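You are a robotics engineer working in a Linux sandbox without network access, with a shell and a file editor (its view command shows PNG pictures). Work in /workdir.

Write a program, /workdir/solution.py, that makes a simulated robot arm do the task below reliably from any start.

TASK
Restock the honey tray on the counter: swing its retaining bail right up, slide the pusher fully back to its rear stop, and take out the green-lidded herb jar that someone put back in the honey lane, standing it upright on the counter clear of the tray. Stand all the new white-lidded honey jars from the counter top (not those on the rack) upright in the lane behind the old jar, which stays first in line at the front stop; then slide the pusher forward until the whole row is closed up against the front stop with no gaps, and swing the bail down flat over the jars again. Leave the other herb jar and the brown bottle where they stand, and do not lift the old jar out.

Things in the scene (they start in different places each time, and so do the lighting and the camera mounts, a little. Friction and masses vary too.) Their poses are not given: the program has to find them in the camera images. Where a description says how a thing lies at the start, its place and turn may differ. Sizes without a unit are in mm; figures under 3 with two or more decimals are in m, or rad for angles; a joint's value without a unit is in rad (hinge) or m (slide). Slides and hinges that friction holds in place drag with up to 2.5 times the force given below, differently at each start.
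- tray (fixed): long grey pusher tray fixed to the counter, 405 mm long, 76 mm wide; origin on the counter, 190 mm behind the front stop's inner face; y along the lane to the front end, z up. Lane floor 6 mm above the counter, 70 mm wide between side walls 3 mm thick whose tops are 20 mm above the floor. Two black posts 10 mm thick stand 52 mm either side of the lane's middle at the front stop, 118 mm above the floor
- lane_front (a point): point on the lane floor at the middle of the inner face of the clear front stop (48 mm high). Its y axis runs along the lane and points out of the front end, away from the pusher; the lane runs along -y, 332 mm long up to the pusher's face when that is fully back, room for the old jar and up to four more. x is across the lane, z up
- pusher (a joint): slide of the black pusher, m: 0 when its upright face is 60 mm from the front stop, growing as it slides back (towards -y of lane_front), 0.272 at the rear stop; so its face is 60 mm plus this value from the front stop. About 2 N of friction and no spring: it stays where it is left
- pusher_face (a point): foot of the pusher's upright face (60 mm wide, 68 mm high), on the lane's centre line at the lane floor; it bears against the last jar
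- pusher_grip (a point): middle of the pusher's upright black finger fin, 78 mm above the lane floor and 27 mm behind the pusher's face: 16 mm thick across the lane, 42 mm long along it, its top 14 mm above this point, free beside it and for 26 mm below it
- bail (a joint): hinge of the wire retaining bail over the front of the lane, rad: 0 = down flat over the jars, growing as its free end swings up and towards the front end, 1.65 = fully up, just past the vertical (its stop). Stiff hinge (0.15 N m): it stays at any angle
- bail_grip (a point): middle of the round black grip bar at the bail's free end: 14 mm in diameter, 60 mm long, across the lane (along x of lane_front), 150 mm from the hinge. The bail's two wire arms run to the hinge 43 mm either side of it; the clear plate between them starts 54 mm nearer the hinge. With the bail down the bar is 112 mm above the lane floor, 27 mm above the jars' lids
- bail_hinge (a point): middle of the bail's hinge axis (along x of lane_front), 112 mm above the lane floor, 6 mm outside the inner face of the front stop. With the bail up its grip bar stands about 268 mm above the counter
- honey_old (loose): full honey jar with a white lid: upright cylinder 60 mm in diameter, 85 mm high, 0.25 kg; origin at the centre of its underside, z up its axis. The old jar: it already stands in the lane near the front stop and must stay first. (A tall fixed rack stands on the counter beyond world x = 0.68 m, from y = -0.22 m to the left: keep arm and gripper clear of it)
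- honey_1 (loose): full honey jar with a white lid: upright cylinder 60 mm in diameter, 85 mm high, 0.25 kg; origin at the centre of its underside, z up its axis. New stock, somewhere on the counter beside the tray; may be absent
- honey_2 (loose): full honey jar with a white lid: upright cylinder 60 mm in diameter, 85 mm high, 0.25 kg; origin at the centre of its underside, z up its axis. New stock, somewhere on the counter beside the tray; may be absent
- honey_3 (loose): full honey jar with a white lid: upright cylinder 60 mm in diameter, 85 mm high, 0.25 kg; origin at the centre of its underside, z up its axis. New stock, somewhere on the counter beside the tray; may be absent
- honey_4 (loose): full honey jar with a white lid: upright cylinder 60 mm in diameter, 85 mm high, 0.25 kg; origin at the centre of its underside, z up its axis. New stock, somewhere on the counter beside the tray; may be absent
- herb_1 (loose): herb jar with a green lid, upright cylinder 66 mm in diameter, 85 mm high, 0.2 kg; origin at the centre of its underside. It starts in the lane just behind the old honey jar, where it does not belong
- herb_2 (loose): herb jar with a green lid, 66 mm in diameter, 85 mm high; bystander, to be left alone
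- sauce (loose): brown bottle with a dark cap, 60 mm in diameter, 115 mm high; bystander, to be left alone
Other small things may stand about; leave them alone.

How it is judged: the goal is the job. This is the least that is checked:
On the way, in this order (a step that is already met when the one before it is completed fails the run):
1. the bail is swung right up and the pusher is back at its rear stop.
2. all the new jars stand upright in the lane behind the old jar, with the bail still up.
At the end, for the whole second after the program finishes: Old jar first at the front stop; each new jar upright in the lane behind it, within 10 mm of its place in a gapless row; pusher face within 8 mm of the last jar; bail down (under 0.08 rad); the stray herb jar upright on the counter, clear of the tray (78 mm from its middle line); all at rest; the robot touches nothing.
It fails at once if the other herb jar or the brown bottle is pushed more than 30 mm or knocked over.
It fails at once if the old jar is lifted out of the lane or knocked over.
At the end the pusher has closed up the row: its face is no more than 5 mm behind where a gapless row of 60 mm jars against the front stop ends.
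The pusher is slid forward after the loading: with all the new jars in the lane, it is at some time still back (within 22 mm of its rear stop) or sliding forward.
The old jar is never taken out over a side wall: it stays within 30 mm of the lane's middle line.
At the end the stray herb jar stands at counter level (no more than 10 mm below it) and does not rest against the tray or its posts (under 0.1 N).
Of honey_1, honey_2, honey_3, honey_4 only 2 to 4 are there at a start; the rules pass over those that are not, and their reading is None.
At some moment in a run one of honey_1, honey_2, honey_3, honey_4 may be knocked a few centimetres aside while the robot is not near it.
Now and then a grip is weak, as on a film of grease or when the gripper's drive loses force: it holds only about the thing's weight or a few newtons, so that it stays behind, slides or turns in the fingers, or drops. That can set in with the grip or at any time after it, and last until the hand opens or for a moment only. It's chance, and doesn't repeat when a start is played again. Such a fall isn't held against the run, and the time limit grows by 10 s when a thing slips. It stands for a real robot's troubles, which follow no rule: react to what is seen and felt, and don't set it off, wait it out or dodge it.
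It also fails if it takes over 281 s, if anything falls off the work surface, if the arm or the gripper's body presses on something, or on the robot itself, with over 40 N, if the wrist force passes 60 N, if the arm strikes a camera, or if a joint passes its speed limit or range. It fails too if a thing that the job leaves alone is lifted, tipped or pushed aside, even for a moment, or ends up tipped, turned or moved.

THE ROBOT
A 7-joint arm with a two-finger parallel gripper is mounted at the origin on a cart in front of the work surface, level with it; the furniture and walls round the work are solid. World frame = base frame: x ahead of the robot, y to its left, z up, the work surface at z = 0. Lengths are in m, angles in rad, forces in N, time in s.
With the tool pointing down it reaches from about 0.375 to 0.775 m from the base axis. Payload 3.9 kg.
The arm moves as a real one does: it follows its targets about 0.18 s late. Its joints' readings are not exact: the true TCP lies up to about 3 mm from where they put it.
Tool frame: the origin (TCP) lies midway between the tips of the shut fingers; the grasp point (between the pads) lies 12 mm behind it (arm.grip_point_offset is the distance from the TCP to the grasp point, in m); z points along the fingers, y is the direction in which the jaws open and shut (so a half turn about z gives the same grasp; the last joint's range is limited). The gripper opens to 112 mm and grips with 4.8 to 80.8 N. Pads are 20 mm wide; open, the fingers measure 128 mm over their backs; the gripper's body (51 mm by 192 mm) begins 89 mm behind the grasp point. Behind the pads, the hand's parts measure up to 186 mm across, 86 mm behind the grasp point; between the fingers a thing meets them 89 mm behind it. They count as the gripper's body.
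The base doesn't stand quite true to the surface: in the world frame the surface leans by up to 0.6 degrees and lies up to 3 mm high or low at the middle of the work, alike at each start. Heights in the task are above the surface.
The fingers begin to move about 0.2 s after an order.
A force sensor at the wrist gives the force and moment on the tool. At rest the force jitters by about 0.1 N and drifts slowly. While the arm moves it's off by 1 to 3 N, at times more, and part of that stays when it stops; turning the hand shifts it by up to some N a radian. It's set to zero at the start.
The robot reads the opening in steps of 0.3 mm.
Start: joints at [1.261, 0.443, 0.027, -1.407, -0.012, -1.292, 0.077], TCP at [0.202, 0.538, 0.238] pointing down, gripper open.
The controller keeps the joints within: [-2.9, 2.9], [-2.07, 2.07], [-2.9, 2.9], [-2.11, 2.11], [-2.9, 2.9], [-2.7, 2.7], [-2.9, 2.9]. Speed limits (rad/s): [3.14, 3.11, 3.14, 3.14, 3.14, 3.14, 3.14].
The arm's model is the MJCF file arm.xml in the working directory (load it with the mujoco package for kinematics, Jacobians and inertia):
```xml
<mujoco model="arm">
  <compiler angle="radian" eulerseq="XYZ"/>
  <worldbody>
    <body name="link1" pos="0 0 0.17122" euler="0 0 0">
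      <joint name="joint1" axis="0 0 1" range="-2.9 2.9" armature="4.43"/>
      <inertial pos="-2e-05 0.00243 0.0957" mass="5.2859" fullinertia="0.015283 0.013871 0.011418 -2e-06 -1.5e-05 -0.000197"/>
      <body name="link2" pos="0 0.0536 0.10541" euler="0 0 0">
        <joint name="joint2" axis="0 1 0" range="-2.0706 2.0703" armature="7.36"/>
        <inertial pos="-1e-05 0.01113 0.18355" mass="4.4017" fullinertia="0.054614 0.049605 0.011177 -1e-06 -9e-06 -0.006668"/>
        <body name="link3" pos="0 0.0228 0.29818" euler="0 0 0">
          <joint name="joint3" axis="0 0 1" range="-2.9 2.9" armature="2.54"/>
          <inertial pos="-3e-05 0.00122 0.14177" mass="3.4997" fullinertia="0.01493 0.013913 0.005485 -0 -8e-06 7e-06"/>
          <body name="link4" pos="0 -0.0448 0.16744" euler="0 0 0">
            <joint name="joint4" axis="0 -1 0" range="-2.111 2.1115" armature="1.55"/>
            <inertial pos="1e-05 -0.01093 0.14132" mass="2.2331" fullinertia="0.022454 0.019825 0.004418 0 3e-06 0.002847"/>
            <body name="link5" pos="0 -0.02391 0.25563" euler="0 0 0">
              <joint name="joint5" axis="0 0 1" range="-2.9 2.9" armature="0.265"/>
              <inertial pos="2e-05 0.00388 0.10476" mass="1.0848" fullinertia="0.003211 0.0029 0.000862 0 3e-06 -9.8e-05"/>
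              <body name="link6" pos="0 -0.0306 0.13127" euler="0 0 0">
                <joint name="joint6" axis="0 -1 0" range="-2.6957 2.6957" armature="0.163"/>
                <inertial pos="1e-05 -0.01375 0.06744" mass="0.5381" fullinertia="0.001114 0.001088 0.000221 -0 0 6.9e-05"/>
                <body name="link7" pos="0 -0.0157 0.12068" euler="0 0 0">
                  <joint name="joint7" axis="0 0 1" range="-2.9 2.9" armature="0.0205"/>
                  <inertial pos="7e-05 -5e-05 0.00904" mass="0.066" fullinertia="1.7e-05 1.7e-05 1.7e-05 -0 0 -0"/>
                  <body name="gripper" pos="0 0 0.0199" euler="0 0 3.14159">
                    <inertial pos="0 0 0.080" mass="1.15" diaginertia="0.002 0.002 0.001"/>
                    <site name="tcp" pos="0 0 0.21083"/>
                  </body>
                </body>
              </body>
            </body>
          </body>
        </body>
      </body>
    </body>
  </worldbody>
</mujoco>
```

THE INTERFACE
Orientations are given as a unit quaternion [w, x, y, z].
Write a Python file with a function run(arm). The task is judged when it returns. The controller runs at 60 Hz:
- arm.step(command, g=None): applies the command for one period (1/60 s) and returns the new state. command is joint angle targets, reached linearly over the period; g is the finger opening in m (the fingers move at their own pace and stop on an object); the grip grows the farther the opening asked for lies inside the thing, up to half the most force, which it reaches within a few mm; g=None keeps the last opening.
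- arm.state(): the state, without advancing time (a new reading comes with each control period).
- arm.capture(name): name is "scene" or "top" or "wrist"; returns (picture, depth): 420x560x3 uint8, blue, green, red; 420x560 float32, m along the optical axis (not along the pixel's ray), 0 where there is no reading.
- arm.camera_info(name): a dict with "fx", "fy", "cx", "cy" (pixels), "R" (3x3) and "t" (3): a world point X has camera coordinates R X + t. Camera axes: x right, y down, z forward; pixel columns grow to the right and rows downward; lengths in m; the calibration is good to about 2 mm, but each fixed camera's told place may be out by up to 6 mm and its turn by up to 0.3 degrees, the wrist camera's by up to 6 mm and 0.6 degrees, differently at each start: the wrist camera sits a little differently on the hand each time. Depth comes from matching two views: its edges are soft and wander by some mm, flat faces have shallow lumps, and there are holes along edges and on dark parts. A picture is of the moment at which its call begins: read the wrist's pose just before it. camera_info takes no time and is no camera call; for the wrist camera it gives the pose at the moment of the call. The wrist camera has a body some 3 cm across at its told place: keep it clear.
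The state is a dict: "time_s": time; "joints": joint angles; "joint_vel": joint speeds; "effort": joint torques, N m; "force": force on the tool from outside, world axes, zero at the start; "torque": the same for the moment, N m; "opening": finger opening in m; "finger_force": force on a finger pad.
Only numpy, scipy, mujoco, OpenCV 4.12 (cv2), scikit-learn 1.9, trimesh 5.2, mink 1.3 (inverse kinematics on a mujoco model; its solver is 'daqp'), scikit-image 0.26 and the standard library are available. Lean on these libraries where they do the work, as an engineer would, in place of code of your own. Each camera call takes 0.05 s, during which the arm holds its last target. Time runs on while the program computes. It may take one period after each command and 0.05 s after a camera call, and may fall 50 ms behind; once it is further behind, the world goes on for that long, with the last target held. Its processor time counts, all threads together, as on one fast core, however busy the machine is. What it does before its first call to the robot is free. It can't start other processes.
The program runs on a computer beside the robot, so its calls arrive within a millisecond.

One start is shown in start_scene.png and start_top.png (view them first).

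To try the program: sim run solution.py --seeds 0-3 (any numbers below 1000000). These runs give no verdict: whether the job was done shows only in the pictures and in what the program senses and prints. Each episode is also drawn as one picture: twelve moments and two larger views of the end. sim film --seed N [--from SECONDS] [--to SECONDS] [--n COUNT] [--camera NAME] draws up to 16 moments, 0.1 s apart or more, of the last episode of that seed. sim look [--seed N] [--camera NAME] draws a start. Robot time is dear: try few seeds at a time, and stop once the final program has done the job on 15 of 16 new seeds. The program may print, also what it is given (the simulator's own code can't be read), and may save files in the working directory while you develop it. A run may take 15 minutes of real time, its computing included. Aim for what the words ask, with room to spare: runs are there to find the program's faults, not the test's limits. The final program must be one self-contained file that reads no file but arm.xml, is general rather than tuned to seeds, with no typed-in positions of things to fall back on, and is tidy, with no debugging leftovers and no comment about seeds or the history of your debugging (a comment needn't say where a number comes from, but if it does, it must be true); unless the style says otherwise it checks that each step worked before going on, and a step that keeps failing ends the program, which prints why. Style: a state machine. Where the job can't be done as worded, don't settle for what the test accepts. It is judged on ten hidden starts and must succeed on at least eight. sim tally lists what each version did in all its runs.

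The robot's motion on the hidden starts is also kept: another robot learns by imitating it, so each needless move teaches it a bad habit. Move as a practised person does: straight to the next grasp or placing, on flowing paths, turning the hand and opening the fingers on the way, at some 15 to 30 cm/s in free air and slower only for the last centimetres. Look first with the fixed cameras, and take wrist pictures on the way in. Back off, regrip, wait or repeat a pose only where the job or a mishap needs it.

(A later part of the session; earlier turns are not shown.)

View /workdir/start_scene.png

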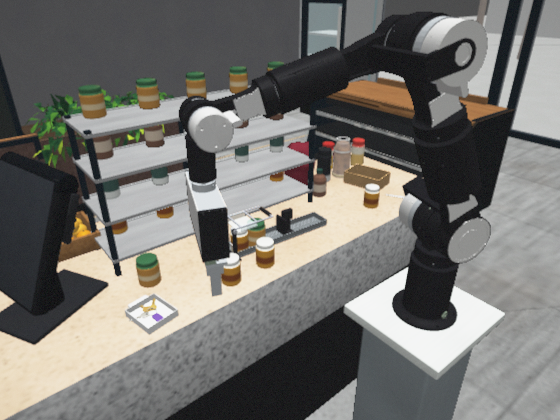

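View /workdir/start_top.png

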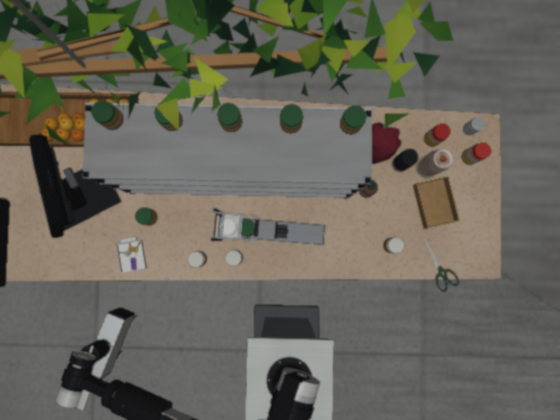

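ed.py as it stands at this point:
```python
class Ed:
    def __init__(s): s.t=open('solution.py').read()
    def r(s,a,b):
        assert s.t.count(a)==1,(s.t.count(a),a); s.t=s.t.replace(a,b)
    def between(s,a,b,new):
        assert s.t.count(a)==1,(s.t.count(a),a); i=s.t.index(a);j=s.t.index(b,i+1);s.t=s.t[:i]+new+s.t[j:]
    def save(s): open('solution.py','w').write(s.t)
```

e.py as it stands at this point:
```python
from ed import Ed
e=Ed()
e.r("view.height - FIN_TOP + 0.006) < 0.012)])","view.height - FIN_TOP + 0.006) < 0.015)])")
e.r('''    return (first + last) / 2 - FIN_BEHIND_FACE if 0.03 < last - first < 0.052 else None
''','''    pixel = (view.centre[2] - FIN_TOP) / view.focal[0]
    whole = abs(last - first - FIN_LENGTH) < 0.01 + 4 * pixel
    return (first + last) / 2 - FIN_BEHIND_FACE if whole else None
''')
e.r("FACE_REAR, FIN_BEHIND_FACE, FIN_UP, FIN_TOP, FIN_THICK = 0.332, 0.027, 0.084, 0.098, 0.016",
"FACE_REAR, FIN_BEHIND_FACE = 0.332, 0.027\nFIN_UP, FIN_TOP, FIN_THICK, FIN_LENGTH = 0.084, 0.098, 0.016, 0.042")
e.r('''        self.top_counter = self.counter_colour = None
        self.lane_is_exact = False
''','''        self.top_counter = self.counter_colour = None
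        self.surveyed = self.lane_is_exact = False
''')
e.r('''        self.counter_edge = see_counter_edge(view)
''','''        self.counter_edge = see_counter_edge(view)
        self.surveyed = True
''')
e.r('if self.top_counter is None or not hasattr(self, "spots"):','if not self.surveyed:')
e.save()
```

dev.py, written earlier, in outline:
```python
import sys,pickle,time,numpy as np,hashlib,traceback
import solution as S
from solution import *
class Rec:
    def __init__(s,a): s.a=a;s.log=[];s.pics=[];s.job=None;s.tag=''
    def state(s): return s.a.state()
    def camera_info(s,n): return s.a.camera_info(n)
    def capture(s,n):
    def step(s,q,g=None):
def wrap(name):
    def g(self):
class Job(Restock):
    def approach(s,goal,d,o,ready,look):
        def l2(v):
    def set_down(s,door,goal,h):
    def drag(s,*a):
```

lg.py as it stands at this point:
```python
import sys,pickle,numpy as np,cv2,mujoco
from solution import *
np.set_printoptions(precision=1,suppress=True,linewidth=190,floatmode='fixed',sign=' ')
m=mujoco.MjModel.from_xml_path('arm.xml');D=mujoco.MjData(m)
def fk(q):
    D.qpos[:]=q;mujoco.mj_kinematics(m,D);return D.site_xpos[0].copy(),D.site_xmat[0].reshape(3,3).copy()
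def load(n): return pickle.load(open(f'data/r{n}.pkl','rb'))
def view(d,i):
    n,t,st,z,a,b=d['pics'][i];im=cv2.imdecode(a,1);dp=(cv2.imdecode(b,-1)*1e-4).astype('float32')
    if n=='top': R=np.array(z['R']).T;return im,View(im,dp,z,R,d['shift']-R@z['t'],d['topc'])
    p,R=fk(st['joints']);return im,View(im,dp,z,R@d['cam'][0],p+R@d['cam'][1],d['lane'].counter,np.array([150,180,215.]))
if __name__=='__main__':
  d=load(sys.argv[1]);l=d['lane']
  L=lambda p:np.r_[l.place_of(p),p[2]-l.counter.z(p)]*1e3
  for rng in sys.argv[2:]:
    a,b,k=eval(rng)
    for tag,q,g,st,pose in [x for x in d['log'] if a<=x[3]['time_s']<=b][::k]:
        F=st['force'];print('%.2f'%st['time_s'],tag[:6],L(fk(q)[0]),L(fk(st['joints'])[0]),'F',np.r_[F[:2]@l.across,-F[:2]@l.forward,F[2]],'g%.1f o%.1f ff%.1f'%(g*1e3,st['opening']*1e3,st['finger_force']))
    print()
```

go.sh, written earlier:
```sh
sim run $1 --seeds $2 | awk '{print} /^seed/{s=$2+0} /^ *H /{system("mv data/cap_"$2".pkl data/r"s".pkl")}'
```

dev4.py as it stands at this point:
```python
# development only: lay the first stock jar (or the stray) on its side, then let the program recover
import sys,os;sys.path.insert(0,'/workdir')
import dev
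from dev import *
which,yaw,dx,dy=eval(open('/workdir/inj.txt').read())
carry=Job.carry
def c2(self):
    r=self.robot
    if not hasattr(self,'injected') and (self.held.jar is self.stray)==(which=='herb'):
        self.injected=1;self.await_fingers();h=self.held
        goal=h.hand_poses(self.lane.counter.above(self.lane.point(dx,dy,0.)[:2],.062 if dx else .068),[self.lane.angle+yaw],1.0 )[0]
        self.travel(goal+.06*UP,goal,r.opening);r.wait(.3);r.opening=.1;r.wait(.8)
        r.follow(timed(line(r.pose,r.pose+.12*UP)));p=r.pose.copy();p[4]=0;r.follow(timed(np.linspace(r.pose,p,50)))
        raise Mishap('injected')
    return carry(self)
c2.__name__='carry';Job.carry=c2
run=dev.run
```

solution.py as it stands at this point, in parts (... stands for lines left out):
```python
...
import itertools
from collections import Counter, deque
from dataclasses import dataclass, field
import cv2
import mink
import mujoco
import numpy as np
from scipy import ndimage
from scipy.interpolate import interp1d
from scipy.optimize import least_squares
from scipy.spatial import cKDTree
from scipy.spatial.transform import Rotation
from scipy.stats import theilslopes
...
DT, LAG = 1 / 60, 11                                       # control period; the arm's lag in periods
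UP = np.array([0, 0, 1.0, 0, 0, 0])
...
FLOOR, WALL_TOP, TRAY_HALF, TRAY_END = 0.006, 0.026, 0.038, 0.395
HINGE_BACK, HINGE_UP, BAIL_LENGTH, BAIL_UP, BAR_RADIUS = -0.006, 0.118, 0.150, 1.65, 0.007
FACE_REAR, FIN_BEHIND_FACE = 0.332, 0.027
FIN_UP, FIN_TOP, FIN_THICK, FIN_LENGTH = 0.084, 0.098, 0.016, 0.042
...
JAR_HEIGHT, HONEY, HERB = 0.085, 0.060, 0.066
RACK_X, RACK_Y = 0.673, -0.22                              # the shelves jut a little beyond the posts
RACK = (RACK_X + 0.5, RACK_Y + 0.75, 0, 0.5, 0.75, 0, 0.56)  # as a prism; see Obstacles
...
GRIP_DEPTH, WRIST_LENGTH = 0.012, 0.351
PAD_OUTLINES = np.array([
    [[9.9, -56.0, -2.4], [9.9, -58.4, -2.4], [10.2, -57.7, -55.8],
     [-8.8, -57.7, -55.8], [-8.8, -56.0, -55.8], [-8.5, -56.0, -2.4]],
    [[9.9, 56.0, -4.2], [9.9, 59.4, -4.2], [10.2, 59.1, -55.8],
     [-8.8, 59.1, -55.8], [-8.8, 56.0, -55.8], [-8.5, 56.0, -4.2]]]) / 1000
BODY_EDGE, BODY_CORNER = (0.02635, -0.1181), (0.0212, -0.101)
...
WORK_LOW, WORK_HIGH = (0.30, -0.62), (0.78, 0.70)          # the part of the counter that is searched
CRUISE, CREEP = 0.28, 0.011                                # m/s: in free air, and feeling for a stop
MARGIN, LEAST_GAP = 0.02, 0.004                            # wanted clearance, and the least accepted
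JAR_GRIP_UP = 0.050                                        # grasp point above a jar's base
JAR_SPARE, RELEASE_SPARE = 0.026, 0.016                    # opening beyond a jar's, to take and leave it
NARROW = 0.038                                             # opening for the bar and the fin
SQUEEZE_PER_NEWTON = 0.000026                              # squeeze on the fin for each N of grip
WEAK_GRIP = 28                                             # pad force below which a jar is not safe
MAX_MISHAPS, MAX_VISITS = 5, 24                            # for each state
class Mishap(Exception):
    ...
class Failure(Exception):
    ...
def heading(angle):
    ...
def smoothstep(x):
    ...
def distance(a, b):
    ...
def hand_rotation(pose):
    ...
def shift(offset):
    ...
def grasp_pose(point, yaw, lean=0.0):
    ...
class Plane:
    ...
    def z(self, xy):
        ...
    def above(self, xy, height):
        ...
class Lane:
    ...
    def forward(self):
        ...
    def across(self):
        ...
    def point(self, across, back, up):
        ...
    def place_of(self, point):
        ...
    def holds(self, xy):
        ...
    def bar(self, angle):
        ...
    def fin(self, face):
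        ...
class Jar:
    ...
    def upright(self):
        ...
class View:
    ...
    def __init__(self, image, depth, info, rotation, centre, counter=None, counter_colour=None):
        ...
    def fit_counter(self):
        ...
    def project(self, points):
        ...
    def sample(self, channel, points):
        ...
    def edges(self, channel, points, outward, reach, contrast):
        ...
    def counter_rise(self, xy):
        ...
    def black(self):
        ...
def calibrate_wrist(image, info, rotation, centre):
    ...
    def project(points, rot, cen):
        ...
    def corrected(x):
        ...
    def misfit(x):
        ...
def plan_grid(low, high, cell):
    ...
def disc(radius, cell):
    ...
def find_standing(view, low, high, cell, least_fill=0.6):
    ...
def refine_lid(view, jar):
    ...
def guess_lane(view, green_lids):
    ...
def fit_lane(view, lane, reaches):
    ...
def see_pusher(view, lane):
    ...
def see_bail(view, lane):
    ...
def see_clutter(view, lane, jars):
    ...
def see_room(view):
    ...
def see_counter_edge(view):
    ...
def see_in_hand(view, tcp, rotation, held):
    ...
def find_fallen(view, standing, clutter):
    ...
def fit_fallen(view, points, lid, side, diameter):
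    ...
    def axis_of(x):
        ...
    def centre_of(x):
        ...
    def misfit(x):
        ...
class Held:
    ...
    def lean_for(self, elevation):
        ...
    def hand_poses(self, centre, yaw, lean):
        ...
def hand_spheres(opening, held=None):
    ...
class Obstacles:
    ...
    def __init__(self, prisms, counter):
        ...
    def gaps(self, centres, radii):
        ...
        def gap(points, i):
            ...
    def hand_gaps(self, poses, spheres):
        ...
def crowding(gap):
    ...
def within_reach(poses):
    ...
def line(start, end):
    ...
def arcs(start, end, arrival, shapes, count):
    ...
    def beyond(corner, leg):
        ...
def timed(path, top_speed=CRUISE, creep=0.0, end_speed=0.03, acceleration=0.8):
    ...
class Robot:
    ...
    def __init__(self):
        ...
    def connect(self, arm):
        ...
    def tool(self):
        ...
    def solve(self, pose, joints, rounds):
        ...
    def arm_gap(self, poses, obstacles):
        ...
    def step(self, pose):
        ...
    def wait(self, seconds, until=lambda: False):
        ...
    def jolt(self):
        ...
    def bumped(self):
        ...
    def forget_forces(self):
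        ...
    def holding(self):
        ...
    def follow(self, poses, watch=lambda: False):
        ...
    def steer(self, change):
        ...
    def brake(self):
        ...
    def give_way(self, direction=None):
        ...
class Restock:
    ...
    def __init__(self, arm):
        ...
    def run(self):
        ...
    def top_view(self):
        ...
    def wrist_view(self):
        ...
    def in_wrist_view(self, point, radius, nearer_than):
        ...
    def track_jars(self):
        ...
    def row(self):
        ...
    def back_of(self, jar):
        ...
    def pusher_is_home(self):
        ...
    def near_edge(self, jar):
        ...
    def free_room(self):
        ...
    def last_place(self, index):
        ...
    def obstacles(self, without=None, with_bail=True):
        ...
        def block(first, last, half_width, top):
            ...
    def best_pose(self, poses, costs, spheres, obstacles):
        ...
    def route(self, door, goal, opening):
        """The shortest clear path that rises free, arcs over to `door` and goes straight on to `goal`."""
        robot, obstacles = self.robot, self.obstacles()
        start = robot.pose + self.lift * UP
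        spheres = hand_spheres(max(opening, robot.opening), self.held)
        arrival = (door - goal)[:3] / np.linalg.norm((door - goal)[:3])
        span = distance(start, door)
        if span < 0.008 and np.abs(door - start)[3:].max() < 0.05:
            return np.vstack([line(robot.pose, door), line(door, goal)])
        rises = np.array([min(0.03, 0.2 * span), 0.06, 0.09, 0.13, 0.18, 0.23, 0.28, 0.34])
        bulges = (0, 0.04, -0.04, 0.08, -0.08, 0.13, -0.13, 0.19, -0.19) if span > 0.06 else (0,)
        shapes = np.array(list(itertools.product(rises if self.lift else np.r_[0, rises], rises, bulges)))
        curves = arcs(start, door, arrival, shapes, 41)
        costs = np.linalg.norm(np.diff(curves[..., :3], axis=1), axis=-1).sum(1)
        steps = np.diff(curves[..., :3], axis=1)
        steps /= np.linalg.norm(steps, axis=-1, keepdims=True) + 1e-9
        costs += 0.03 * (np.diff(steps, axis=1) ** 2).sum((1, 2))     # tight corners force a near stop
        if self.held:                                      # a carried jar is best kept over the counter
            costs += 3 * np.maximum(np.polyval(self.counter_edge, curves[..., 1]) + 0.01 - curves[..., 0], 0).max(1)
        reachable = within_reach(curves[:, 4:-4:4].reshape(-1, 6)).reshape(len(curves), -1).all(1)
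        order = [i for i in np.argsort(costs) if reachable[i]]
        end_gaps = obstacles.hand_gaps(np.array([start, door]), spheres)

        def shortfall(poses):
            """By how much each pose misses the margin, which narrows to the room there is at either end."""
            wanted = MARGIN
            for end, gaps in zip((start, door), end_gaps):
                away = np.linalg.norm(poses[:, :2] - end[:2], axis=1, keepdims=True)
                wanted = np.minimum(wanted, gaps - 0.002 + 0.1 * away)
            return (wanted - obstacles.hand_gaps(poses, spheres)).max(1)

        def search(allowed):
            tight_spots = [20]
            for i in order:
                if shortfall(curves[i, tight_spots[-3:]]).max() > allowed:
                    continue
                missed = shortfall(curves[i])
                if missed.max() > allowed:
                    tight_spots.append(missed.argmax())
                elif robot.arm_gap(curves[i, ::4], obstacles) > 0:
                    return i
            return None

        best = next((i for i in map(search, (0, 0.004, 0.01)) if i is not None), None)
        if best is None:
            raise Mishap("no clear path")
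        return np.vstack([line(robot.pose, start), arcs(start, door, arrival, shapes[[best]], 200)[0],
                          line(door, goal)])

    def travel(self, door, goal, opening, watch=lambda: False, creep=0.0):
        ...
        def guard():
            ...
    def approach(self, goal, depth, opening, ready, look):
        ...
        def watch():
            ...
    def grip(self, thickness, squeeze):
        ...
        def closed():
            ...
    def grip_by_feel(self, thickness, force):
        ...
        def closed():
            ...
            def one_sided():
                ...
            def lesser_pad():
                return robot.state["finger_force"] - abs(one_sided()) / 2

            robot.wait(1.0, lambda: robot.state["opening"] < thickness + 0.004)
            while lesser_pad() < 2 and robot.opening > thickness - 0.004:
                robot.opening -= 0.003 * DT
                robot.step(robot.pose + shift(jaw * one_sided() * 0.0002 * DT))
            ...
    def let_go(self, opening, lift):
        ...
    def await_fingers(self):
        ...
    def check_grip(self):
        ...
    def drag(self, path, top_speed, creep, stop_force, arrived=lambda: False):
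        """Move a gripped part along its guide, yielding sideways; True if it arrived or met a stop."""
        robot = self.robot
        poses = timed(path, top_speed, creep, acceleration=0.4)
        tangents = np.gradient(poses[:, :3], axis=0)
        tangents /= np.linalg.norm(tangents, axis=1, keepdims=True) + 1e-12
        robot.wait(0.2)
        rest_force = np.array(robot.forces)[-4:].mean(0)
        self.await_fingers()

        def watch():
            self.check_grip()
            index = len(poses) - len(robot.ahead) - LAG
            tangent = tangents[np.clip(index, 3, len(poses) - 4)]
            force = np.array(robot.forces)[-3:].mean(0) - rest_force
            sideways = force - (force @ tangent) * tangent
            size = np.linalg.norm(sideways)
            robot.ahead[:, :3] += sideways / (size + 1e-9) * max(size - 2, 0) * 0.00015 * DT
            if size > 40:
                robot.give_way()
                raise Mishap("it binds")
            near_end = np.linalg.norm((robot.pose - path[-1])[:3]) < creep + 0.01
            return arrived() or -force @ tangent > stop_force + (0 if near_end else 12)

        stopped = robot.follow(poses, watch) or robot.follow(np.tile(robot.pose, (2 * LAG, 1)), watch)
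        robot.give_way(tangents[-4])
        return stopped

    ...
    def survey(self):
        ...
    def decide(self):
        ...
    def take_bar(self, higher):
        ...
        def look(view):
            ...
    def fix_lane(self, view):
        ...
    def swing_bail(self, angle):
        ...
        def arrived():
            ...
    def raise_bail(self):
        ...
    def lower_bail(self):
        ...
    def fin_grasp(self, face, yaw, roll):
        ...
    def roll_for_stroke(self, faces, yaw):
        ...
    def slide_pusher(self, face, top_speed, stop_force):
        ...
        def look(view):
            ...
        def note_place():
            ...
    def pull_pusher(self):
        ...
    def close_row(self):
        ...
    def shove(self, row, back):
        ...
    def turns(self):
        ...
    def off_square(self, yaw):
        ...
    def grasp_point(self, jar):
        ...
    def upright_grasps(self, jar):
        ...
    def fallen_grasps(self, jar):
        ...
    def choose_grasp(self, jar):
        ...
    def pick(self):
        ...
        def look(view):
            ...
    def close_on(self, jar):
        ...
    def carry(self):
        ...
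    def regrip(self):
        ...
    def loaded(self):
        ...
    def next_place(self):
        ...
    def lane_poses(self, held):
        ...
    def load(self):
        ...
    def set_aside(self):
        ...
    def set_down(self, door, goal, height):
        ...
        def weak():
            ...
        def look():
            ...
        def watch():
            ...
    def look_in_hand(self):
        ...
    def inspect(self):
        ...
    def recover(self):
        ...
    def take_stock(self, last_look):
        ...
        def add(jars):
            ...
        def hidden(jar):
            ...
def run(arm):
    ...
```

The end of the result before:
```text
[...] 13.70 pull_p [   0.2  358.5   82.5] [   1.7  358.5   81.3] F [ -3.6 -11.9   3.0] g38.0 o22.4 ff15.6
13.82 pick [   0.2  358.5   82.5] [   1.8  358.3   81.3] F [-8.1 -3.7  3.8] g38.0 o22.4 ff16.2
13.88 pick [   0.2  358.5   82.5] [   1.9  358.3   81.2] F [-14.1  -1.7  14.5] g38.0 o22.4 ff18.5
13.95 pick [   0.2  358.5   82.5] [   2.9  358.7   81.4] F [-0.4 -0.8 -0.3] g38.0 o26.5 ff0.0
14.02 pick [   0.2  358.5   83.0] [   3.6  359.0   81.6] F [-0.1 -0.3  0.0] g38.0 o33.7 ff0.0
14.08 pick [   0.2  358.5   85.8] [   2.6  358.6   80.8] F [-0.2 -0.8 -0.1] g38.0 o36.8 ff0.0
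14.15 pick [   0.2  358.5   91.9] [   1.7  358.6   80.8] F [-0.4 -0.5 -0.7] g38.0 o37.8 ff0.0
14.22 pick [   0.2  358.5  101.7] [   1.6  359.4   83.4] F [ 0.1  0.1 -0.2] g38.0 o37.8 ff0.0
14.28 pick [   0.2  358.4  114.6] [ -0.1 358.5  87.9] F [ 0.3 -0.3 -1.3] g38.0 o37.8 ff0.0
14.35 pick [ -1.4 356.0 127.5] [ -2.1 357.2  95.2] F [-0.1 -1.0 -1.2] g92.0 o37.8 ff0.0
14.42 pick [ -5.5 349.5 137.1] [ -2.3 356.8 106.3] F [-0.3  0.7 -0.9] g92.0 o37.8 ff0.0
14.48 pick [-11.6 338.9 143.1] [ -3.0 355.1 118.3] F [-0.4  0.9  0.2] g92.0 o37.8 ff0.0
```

```bash
cd /workdir && cat > e.py <<'EOF'
from ed import Ed
e=Ed()
e.r('''        rest_force = np.array(robot.forces)[-4:].mean(0)
        self.await_fingers()
''','''        rest_force = np.array(robot.forces)[-4:].mean(0)
        self.await_fingers()
        poses += robot.pose - path[0]
''')
e.r("one_sided() * 0.0002 * DT","one_sided() * 0.0004 * DT")
e.save()
EOF
python e.py
cat > dev5.py <<'EOF'
# development only: open the fingers for a moment during a carry
import sys;sys.path.insert(0,'/workdir')
import dev
from dev import *
tag,nth,after=eval(open('/workdir/inj.txt').read())
def hook(s,q,g):
    st=s.__dict__.setdefault('hk',dict(n=0,last='',t0=None,done=0))
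    if s.tag!=st['last']:
        st['last']=s.tag
        if s.tag==tag:
            st['n']+=1
            if st['n']==nth: st['t0']=len(s.log)
    if st['t0'] is not None and after*60<len(s.log)-st['t0']<after*60+12: g=g+.008
    return q,g
dev.HOOK=hook
run=dev.run
EOF
echo "('load',1,1.7)" > inj.txt; sh go.sh dev5.py 9
```

```text
seed 9: ran (60.02 s, 0.38 s of it while the program computed)
  peaks (forces smoothed over 0.04 s; joint_speed as a share of its limit): {'wrist_N': 23.66, 'joint_speed': 0.64}
  printed:
    23.1 s, load: it slipped out of the fingers
    a jar is no longer on the counter: the job cannot be done in full; carrying on with the rest
    done: bail at 0.011 rad, pusher face at 0.1786 m, 2 new jars
    raise_bail 0.0-6.5 F23 corr[-3.  -0.9 -1.8] stop1 x0.6 b-17.9 z254.3 | pull_pusher 6.5-12.3 F14 corr[0. 0. 0.] stop1 x-1.4 b357.9 z74.5 | pick 12.3-14.9 F14 corr[-1.  -1.4  0. ] | set_aside 14.9-17.9 F17 ff40.4 dz1.9 | pick 17.9-20.6 F18 corr[-1.  -4.2  1.2] | load 20.6-23.1 F6 ff0.0 | recover 23.1-29.9 F3 | pick 29.9-33.5 F3 corr[-3.8  1.8 -1.2] | load 33.5-37.4 F9 ff40.4 dz-0.1 | pick 37.4-41.1 F6 corr[-3.3 -1.1 -1.9] | load 41.1-45.6 F13 ff40.4 dz0.5 | close_row 45.6-51.0 F26 corr[0. 0. 0.] stop1 x-1.4 b205.9 z73.9 | lower_bail 51.0-57.2 F17 corr[0. 0. 0.] stop1 x-0.5 b143.5 z103.7 | inspect 57.2-58.4 F13
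    H 0f5aa7
seed 9 drawn, picture: /workdir/pics/film_99_9.png
1 run
```

```bash
cd /workdir && sim film --seed 9 --from 22.4 --to 28 --n 16 --camera scene; python lg.py 9 22,23.3,5
```

View /workdir/pics/film_99_9.png

```text
picture: /workdir/pics/part_5_9.png
22.00 load [   2.6  413.6  171.4] [  41.0  432.5  152.9] F [-0.8  0.6 -0.5] g57.0 o59.5 ff40.4
22.08 load [-16.7 401.0 175.4] [  22.2  423.6  162.8] F [-0.8  0.6 -2.1] g57.0 o59.5 ff40.4
22.17 load [-35.0 386.7 176.9] [   3.0  413.4  170.1] F [-1.3  0.5 -1.8] g57.0 o59.5 ff40.4
22.25 load [-51.6 370.4 176.1] [-15.5 401.6 174.9] F [-1.8 -0.2 -2.6] g57.0 o59.5 ff40.4
22.33 load [-65.8 352.1 173.2] [-32.4 387.1 177.3] F [-2.7  0.1 -2.3] g57.0 o59.5 ff40.4
22.42 load [-76.7 331.8 169.7] [-47.6 370.3 177.5] F [-1.1  0.8 -1.7] g57.0 o59.5 ff40.4
22.50 load [-83.8 309.9 166.1] [-61.1 352.1 175.8] F [-1.2 -0.4 -2.7] g65.0 o59.5 ff40.4
22.58 load [-86.4 287.1 162.5] [-71.7 332.2 173.0] F [-0.7  0.6 -2.7] g65.0 o59.5 ff40.4
22.67 load [-84.9 264.1 159.1] [-78.6 310.7 169.7] F [-1.9  0.4 -4.1] g57.0 o59.9 ff2.8
22.75 load [-79.9 241.5 155.9] [-81.1 288.2 166.6] F [-1.5  0.6  0.1] g57.0 o64.0 ff0.0
22.83 load [-72.1 219.8 152.9] [-79.8 265.6 163.4] F [-1.9  0.6  0.8] g57.0 o64.7 ff0.0
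22.92 load [-62.1 198.9 150.1] [-75.3 243.2 160.2] F [-2.0 -0.9 -1.6] g57.0 o59.5 ff0.0
23.00 load [-50.7 179.3 147.3] [-68.0 221.5 157.2] F [-0.2 -1.1 -0.7] g57.0 o57.4 ff0.0
23.08 load [-43.8 168.6 144.9] [-58.2 200.9 156.1] F [-0.3  0.6  1.5] g57.0 o57.1 ff0.0
23.17 recove [-43.0 167.3 144.6] [-50.4 183.0 154.5] F [-1.6 -0.1  0.6] g86.0 o57.1 ff0.0
23.25 recove [-43.0 167.3 144.6] [-46.4 172.2 151.8] F [-0.6 -0.7 -0.4] g86.0 o57.1 ff0.0
```

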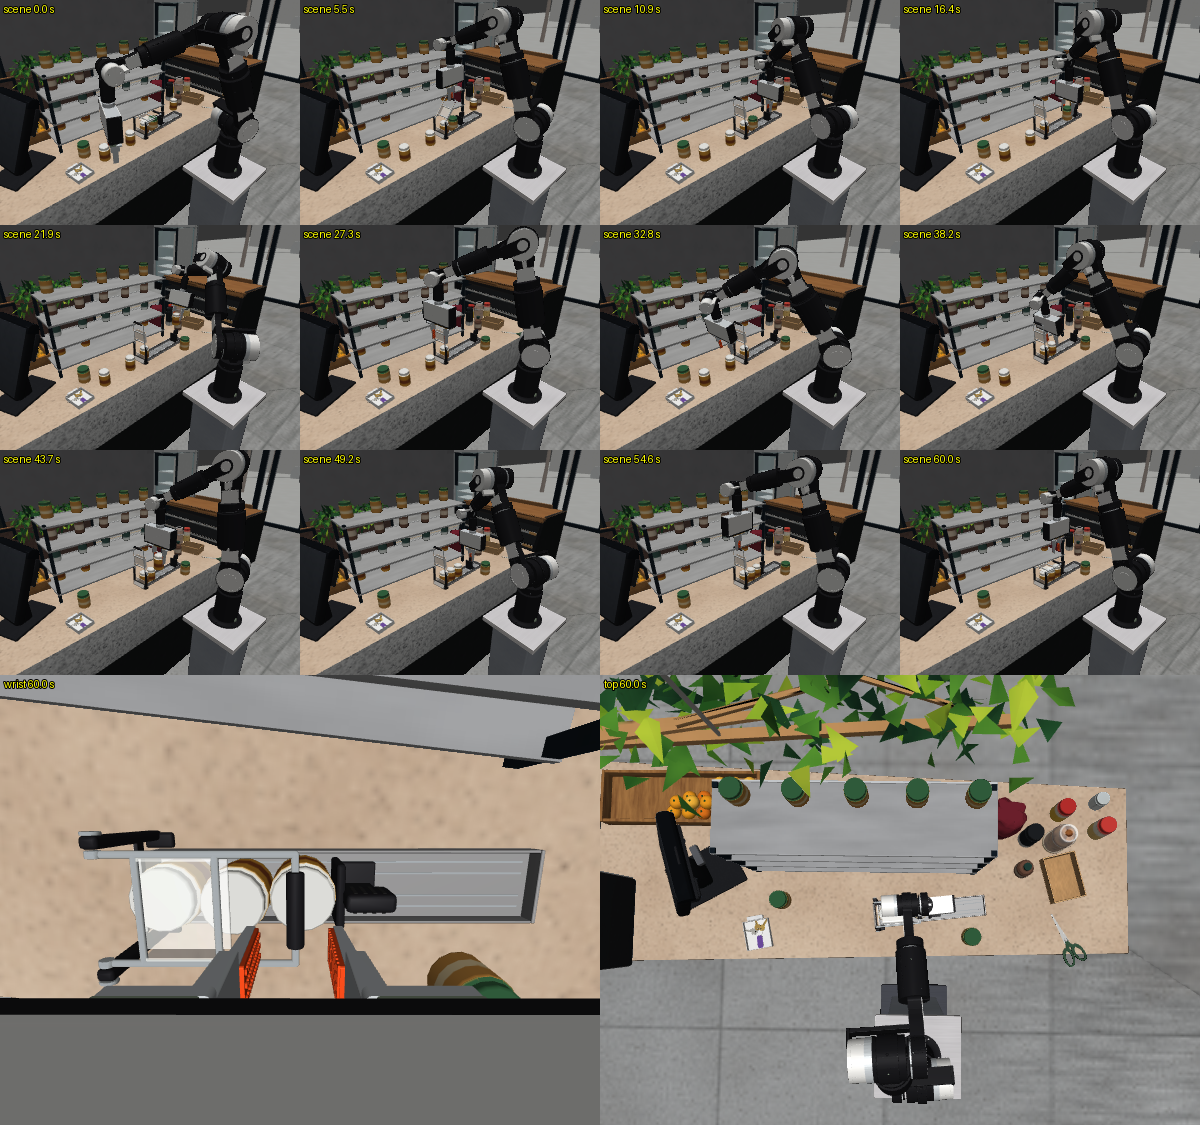

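View /workdir/pics/part_5_9.png

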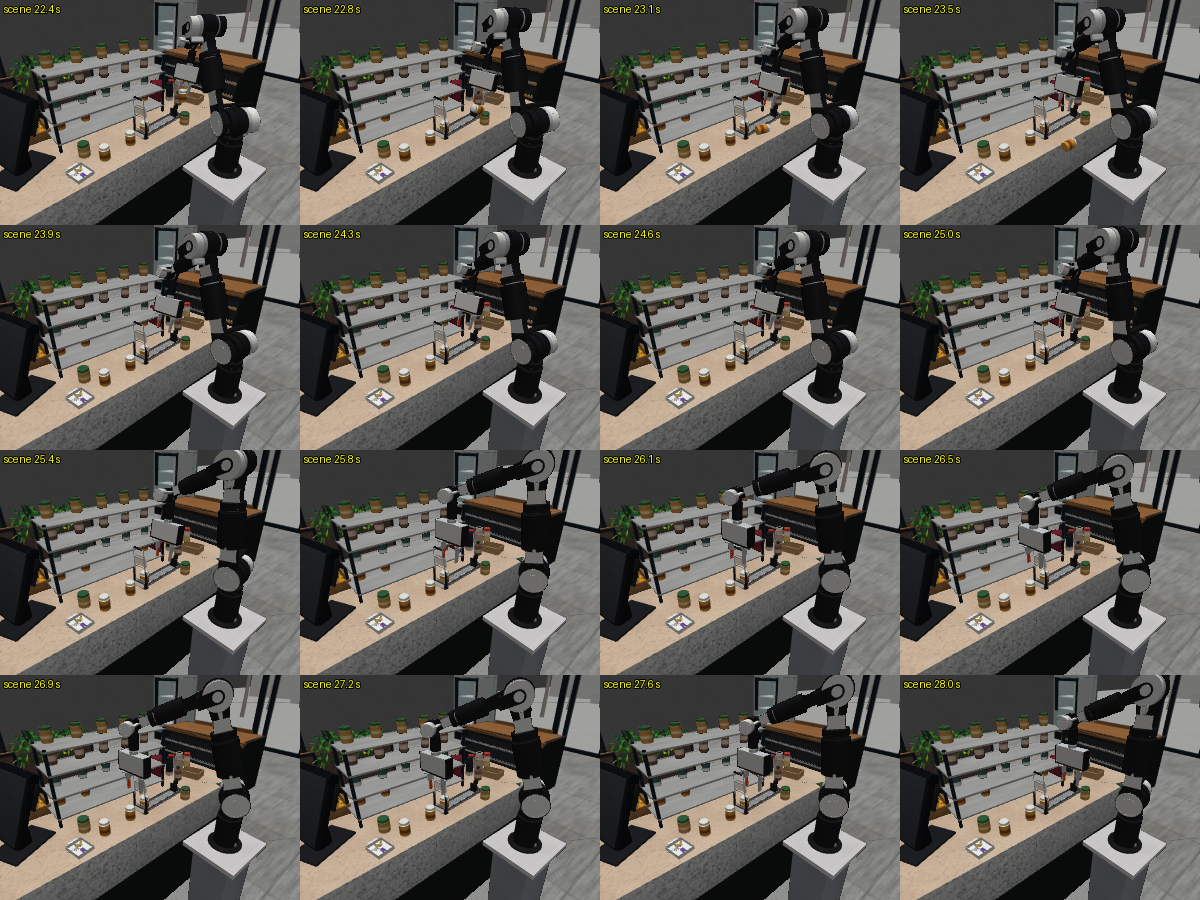

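```bash
cd /workdir && timeout 900 python t2.py "[53,56,59,62,65,68,71,74,77,24,25,13]" | cut -c1-260
```

View /workdir/a.png

```text
53 n 4 t58 v1.8 gap0.040 herb [0.57 0.19] 0.121 0.59/0.51 z0.24 y-90 | 0.40/0.20 z0.31 y-180 | 0.42/0.26 z0.16 y-180 | *0.25/0.13 z0.10 y-140 | 0.69/0.52 z0.16 y-140 | *0.55/0.46 z0.10 y-180 | 0.70/0.26 z0.31 y-180 | *0.82/0.32 z0.35 y-180 T0.11 | 0.80/0.41 z0
56 n 3 t50 v1.3 gap0.040 herb [ 0.615 -0.215] 0.101 0.66/0.58 z0.24 y-90 | 0.42/0.24 z0.31 y-180 | 0.42/0.26 z0.16 y-180 | *0.48/0.31 z0.17 y-250 | 0.30/0.13 z0.15 y-250 | *0.58/0.41 z0.17 y-180 | 0.51/0.34 z0.15 y-180 | *0.42/0.28 z0.11 y-180 | 0.81/0.41 z0.3
59 n 2 t46 v1.3 gap0.040 herb [0.435 0.31 ] -0.099 0.64/0.56 z0.24 y-90 | 0.40/0.20 z0.31 y-180 | 0.42/0.26 z0.16 y-180 | *0.61/0.22 z0.25 y-180 | 1.00/0.62 z0.29 y-170 | *0.58/0.41 z0.17 y-180 | 0.68/0.45 z0.18 y-180 lean-0.25 | *0.57/0.39 z0.17 y-180 lean-0.
62 n 3 t51 v1.4 gap0.033 herb [0.435 0.145] -0.123 0.68/0.60 z0.24 y-90 lean0.10 | 0.45/0.26 z0.32 y-180 | 0.42/0.26 z0.16 y-180 | *0.26/0.14 z0.10 y-180 | 0.55/0.15 z0.24 y0 | *0.74/0.20 z0.36 y0 T0.21 | 0.73/0.41 z0.20 y0 | *0.72/0.47 z0.16 y0 | 0.54/0.37 z0
65 n 2 t45 v1.3 gap0.040 herb [0.585 0.025] 0.109 0.60/0.51 z0.24 y-90 | 0.42/0.24 z0.31 y-180 | 0.42/0.26 z0.16 y-180 | *0.26/0.15 z0.11 y-230 | 0.45/0.27 z0.15 y-230 | *0.54/0.39 z0.15 y-180 | 0.66/0.20 z0.30 y0 | *1.03/0.26 z0.38 y0 T0.24 | 0.32/0.18 z0.15 
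68 n 3 t48 v1.2 gap0.040 herb [ 0.6   -0.095] 0.112 0.72/0.64 z0.24 y-90 | 0.41/0.21 z0.32 y-180 | 0.42/0.26 z0.16 y-180 | *0.25/0.14 z0.10 y-250 | 0.37/0.18 z0.15 y-250 lean-0.25 | *0.45/0.30 z0.14 y-180 lean-0.25 | 0.66/0.31 z0.22 y-180 | *0.70/0.37 z0.20 y-
71 n 2 t44 v1.7 gap0.040 herb [ 0.645 -0.38 ] 0.119 0.60/0.51 z0.24 y-90 | 0.44/0.26 z0.32 y-180 | 0.42/0.26 z0.16 y-180 | *0.75/0.55 z0.17 y-180 | 0.34/0.17 z0.15 y-180 | *0.57/0.41 z0.17 y-180 | 0.70/0.21 z0.30 y-180 lean0.25 | *0.79/0.28 z0.35 y-180 lean0.2
74 n 4 t58 v1.3 gap0.040 herb [ 0.6   -0.155] 0.105 0.71/0.63 z0.24 y-90 | 0.43/0.25 z0.31 y-180 | 0.42/0.26 z0.16 y-180 | *0.32/0.20 z0.11 y-250 | 0.43/0.26 z0.15 y-250 | *0.50/0.39 z0.13 y-180 | 0.73/0.30 z0.31 y-180 | *0.69/0.36 z0.21 y-180 | 0.54/0.37 z0.1
77 n 3 t50 v0.9 gap0.040 herb [0.42  0.175] -0.101 0.61/0.53 z0.24 y-90 | 0.43/0.25 z0.31 y-180 | 0.42/0.26 z0.16 y-180 | *0.22/0.10 z0.10 y-180 | 0.71/0.54 z0.16 y-180 | *0.63/0.51 z0.11 y-180 | 0.69/0.36 z0.20 y-180 | *0.70/0.42 z0.22 y-180 | 0.60/0.42 z0.15
24 n 2 t43 v1.4 gap0.040 herb [ 0.57  -0.005] 0.109 0.65/0.57 z0.24 y-90 | 0.40/0.20 z0.31 y-180 | 0.42/0.26 z0.16 y-180 | *0.23/0.13 z0.10 y-130 | 0.46/0.28 z0.15 y-130 | *0.50/0.35 z0.16 y-180 | 0.61/0.21 z0.21 y-180 lean0.25 | *0.79/0.27 z0.35 y-180 lean0.2
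25 n 2 t43 v1.4 gap0.040 herb [ 0.57  -0.095] 0.122 0.80/0.71 z0.24 y-90 | 0.40/0.20 z0.31 y-180 | 0.42/0.26 z0.16 y-180 | *0.25/0.12 z0.10 y-230 | 0.35/0.18 z0.15 y-230 | *0.30/0.20 z0.11 y-180 | 0.66/0.30 z0.22 y-180 | *0.87/0.37 z0.35 y-180 | 0.32/0.18 z0.1
13 n 4 t56 v1.0 gap0.012 herb [ 0.45  -0.035] -0.115 0.72/0.65 z0.24 y-90 lean0.20 | 0.44/0.25 z0.32 y-180 | 0.40/0.26 z0.16 y-210 lean-0.25 | *0.25/0.14 z0.11 y-200 lean-0.25 | 0.49/0.23 z0.21 y-150 | *0.52/0.18 z0.24 y-220 | 0.52/0.34 z0.15 y-250 lean-0.25 |
```

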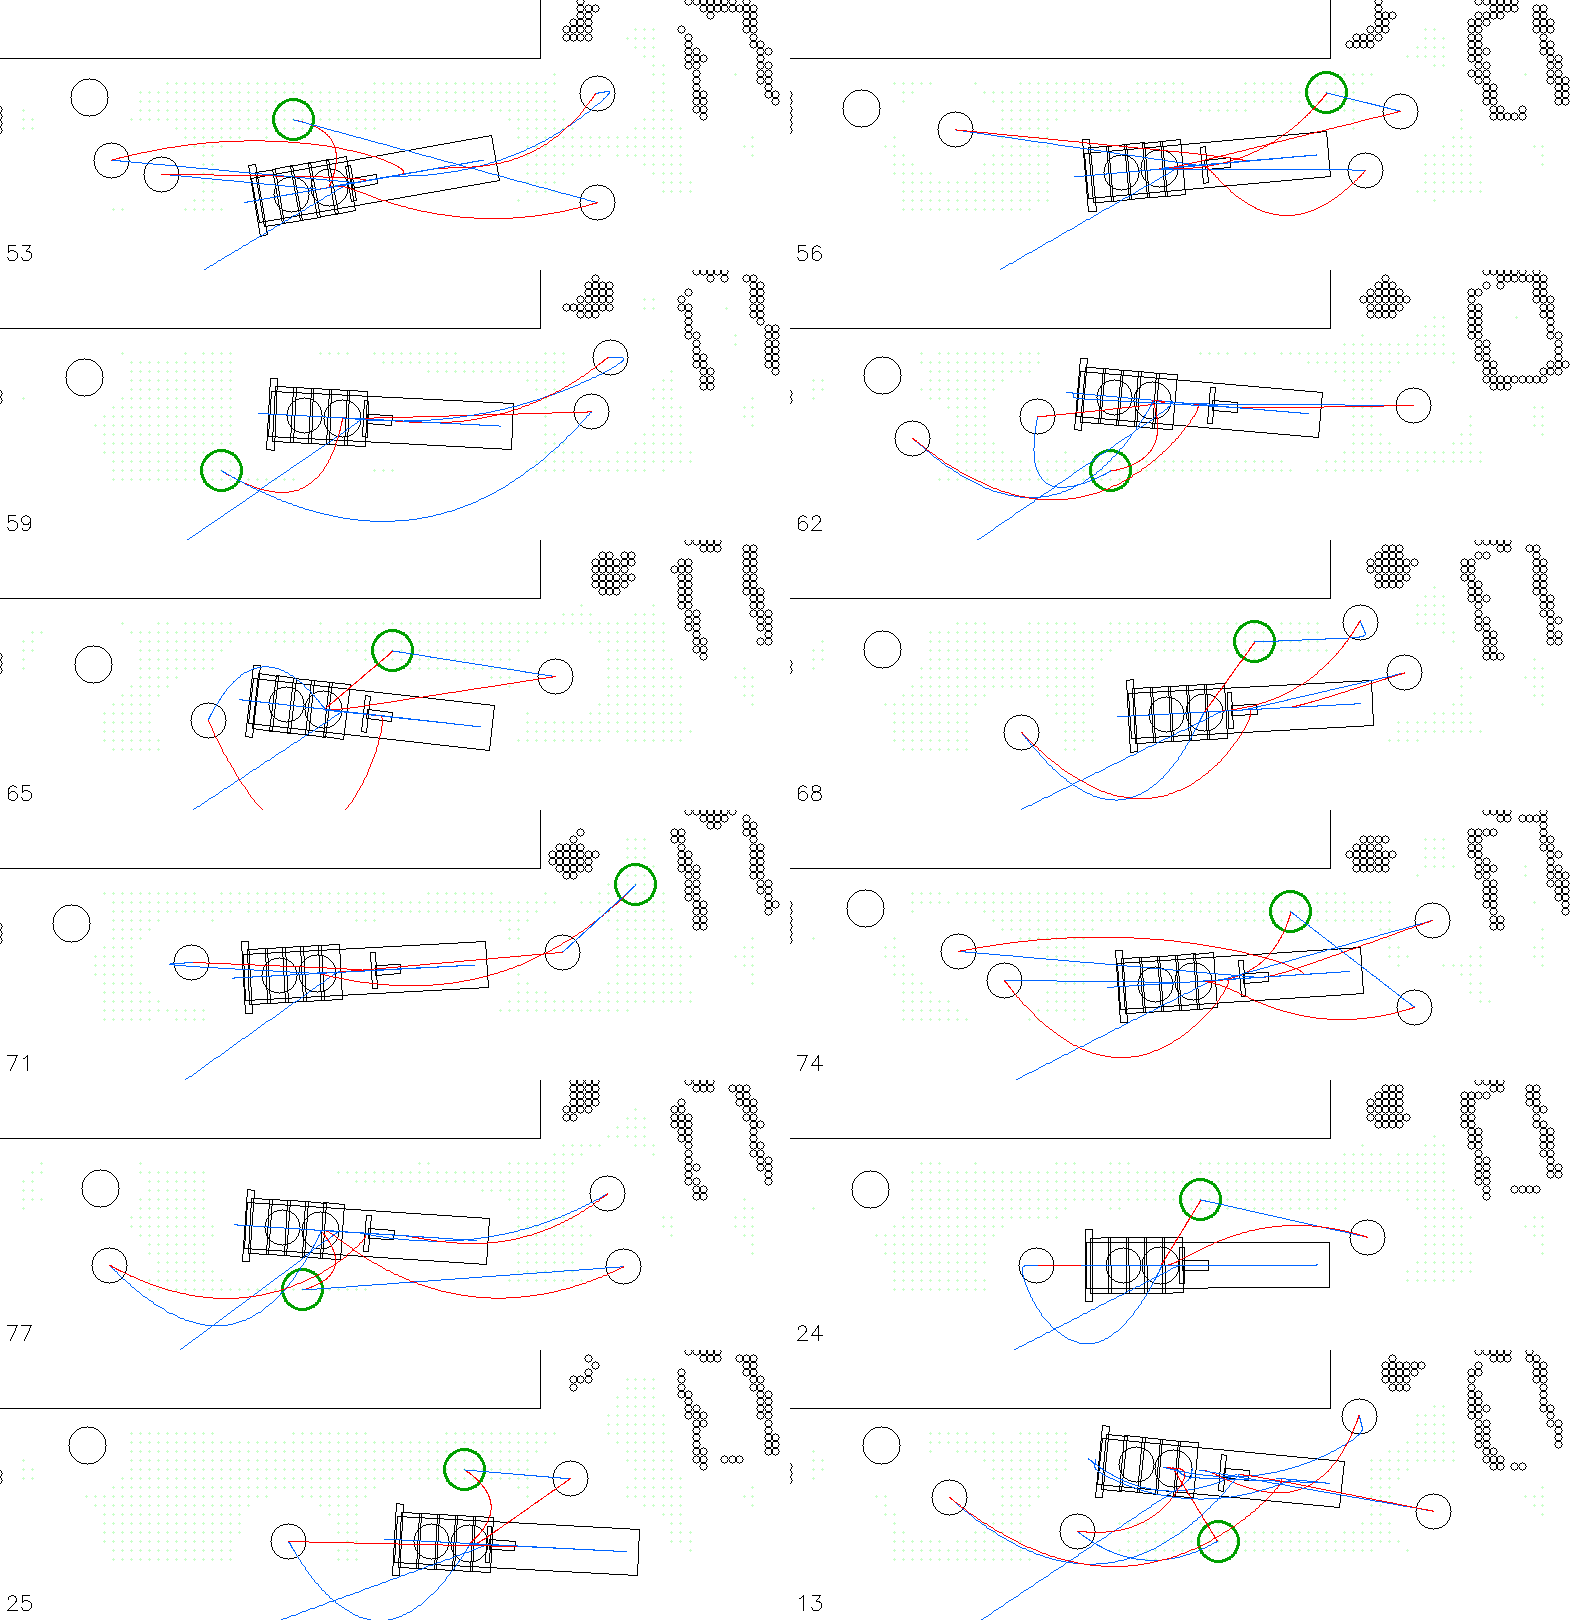

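```bash
cd /workdir && sed -i 's/0.06, 0.09, 0.13, 0.18, 0.23, 0.28, 0.34\])/0.06, 0.09, 0.13, 0.18, 0.23, 0.28, 0.33, 0.39])/' solution.py && timeout 900 python t2.py "[65,62,25]" | cut -c1-400; echo "('honey',-3.14,.09,-.33)" > inj.txt; sh go.sh dev4.py 25
```

```text
65 n 2 t45 v1.3 gap0.040 herb [0.585 0.025] 0.109 0.60/0.51 z0.24 y-90 | 0.42/0.24 z0.31 y-180 | 0.42/0.26 z0.16 y-180 | *0.26/0.15 z0.11 y-230 | 0.45/0.27 z0.15 y-230 | *0.54/0.39 z0.15 y-180 | 0.66/0.20 z0.30 y0 | *0.81/0.26 z0.38 y0 | 0.32/0.18 z0.15 y0 | 0.43/0.21 z0.34 y-90
62 n 3 t51 v1.4 gap0.033 herb [0.435 0.145] -0.123 0.68/0.60 z0.24 y-90 lean0.10 | 0.45/0.26 z0.32 y-180 | 0.42/0.26 z0.16 y-180 | *0.26/0.14 z0.10 y-180 | 0.55/0.15 z0.24 y0 | *0.76/0.20 z0.37 y0 | 0.73/0.41 z0.20 y0 | *0.72/0.47 z0.16 y0 | 0.54/0.37 z0.15 y0 | *0.47/0.30 z0.16 y0 | 0.25/0.11 z0.14 y0 | 0.47/0.27 z0.34 y-90 lean0.10
25 n 2 t43 v1.4 gap0.040 herb [ 0.57  -0.095] 0.122 0.80/0.71 z0.24 y-90 | 0.40/0.20 z0.31 y-180 | 0.42/0.26 z0.16 y-180 | *0.25/0.12 z0.10 y-230 | 0.35/0.18 z0.15 y-230 | *0.30/0.20 z0.11 y-180 | 0.66/0.30 z0.22 y-180 | *0.87/0.37 z0.35 y-180 T0.10 | 0.32/0.18 z0.15 y-180 | 0.43/0.21 z0.34 y-90
seed 25: ran (53.07 s, 0.48 s of it while the program computed)
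  peaks (forces smoothed over 0.04 s; joint_speed as a share of its limit): {'wrist_N': 34.21, 'joint_speed': 0.4}
  printed:
    22.1 s, carry: no clear path
    25.9 s, pick: the jar is not where it was
    done: bail at 0.008 rad, pusher face at 0.1788 m, 2 new jars
    raise_bail 0.0-7.0 F36 corr[9.9 6.5 1.2] stop1 x0.0 b-17.3 z255.2 | pull_pusher 7.0-12.8 F18 corr[0. 0. 0.] stop1 x-1.1 b357.6 z74.8 | pick 12.8-15.4 F15 corr[-1.3 -3.8 -0.4] | set_aside 15.4-18.5 F11 ff40.4 dz-0.8 | pick 18.5-21.7 F10 corr[-2.3 -4.3 -2.6] | recover 22.1-22.7 F4 | set_aside 22.7-25.0 F12 ff40.4 dz-2.7 | pick 25.0-25.9 F13 | recover 25.9-27.2 F3 | pick 27.2-28.6 F2 corr[ 0.3 -0.2 -2.8] | load 28.6-33.3 F18 ff40.4 dz-0.2 | pick 33.3-35.8 F18 corr[-6.2 -0.6  0.5] | load 35.8-38.5 F17 ff40.4 dz0.7 | close_row 38.5-43.9 F29 corr[0. 0. 0.] stop1 x-1.0 b206.3 z74.6 | lower_bail 43.9-50.3 F15 corr[0. 0. 0.] stop1 x-0.2 b144.2 z102.2 | inspect 50.3-51.5 F16
    H dfb989
seed 25 drawn, picture: /workdir/pics/film_100_25.png
1 run
```

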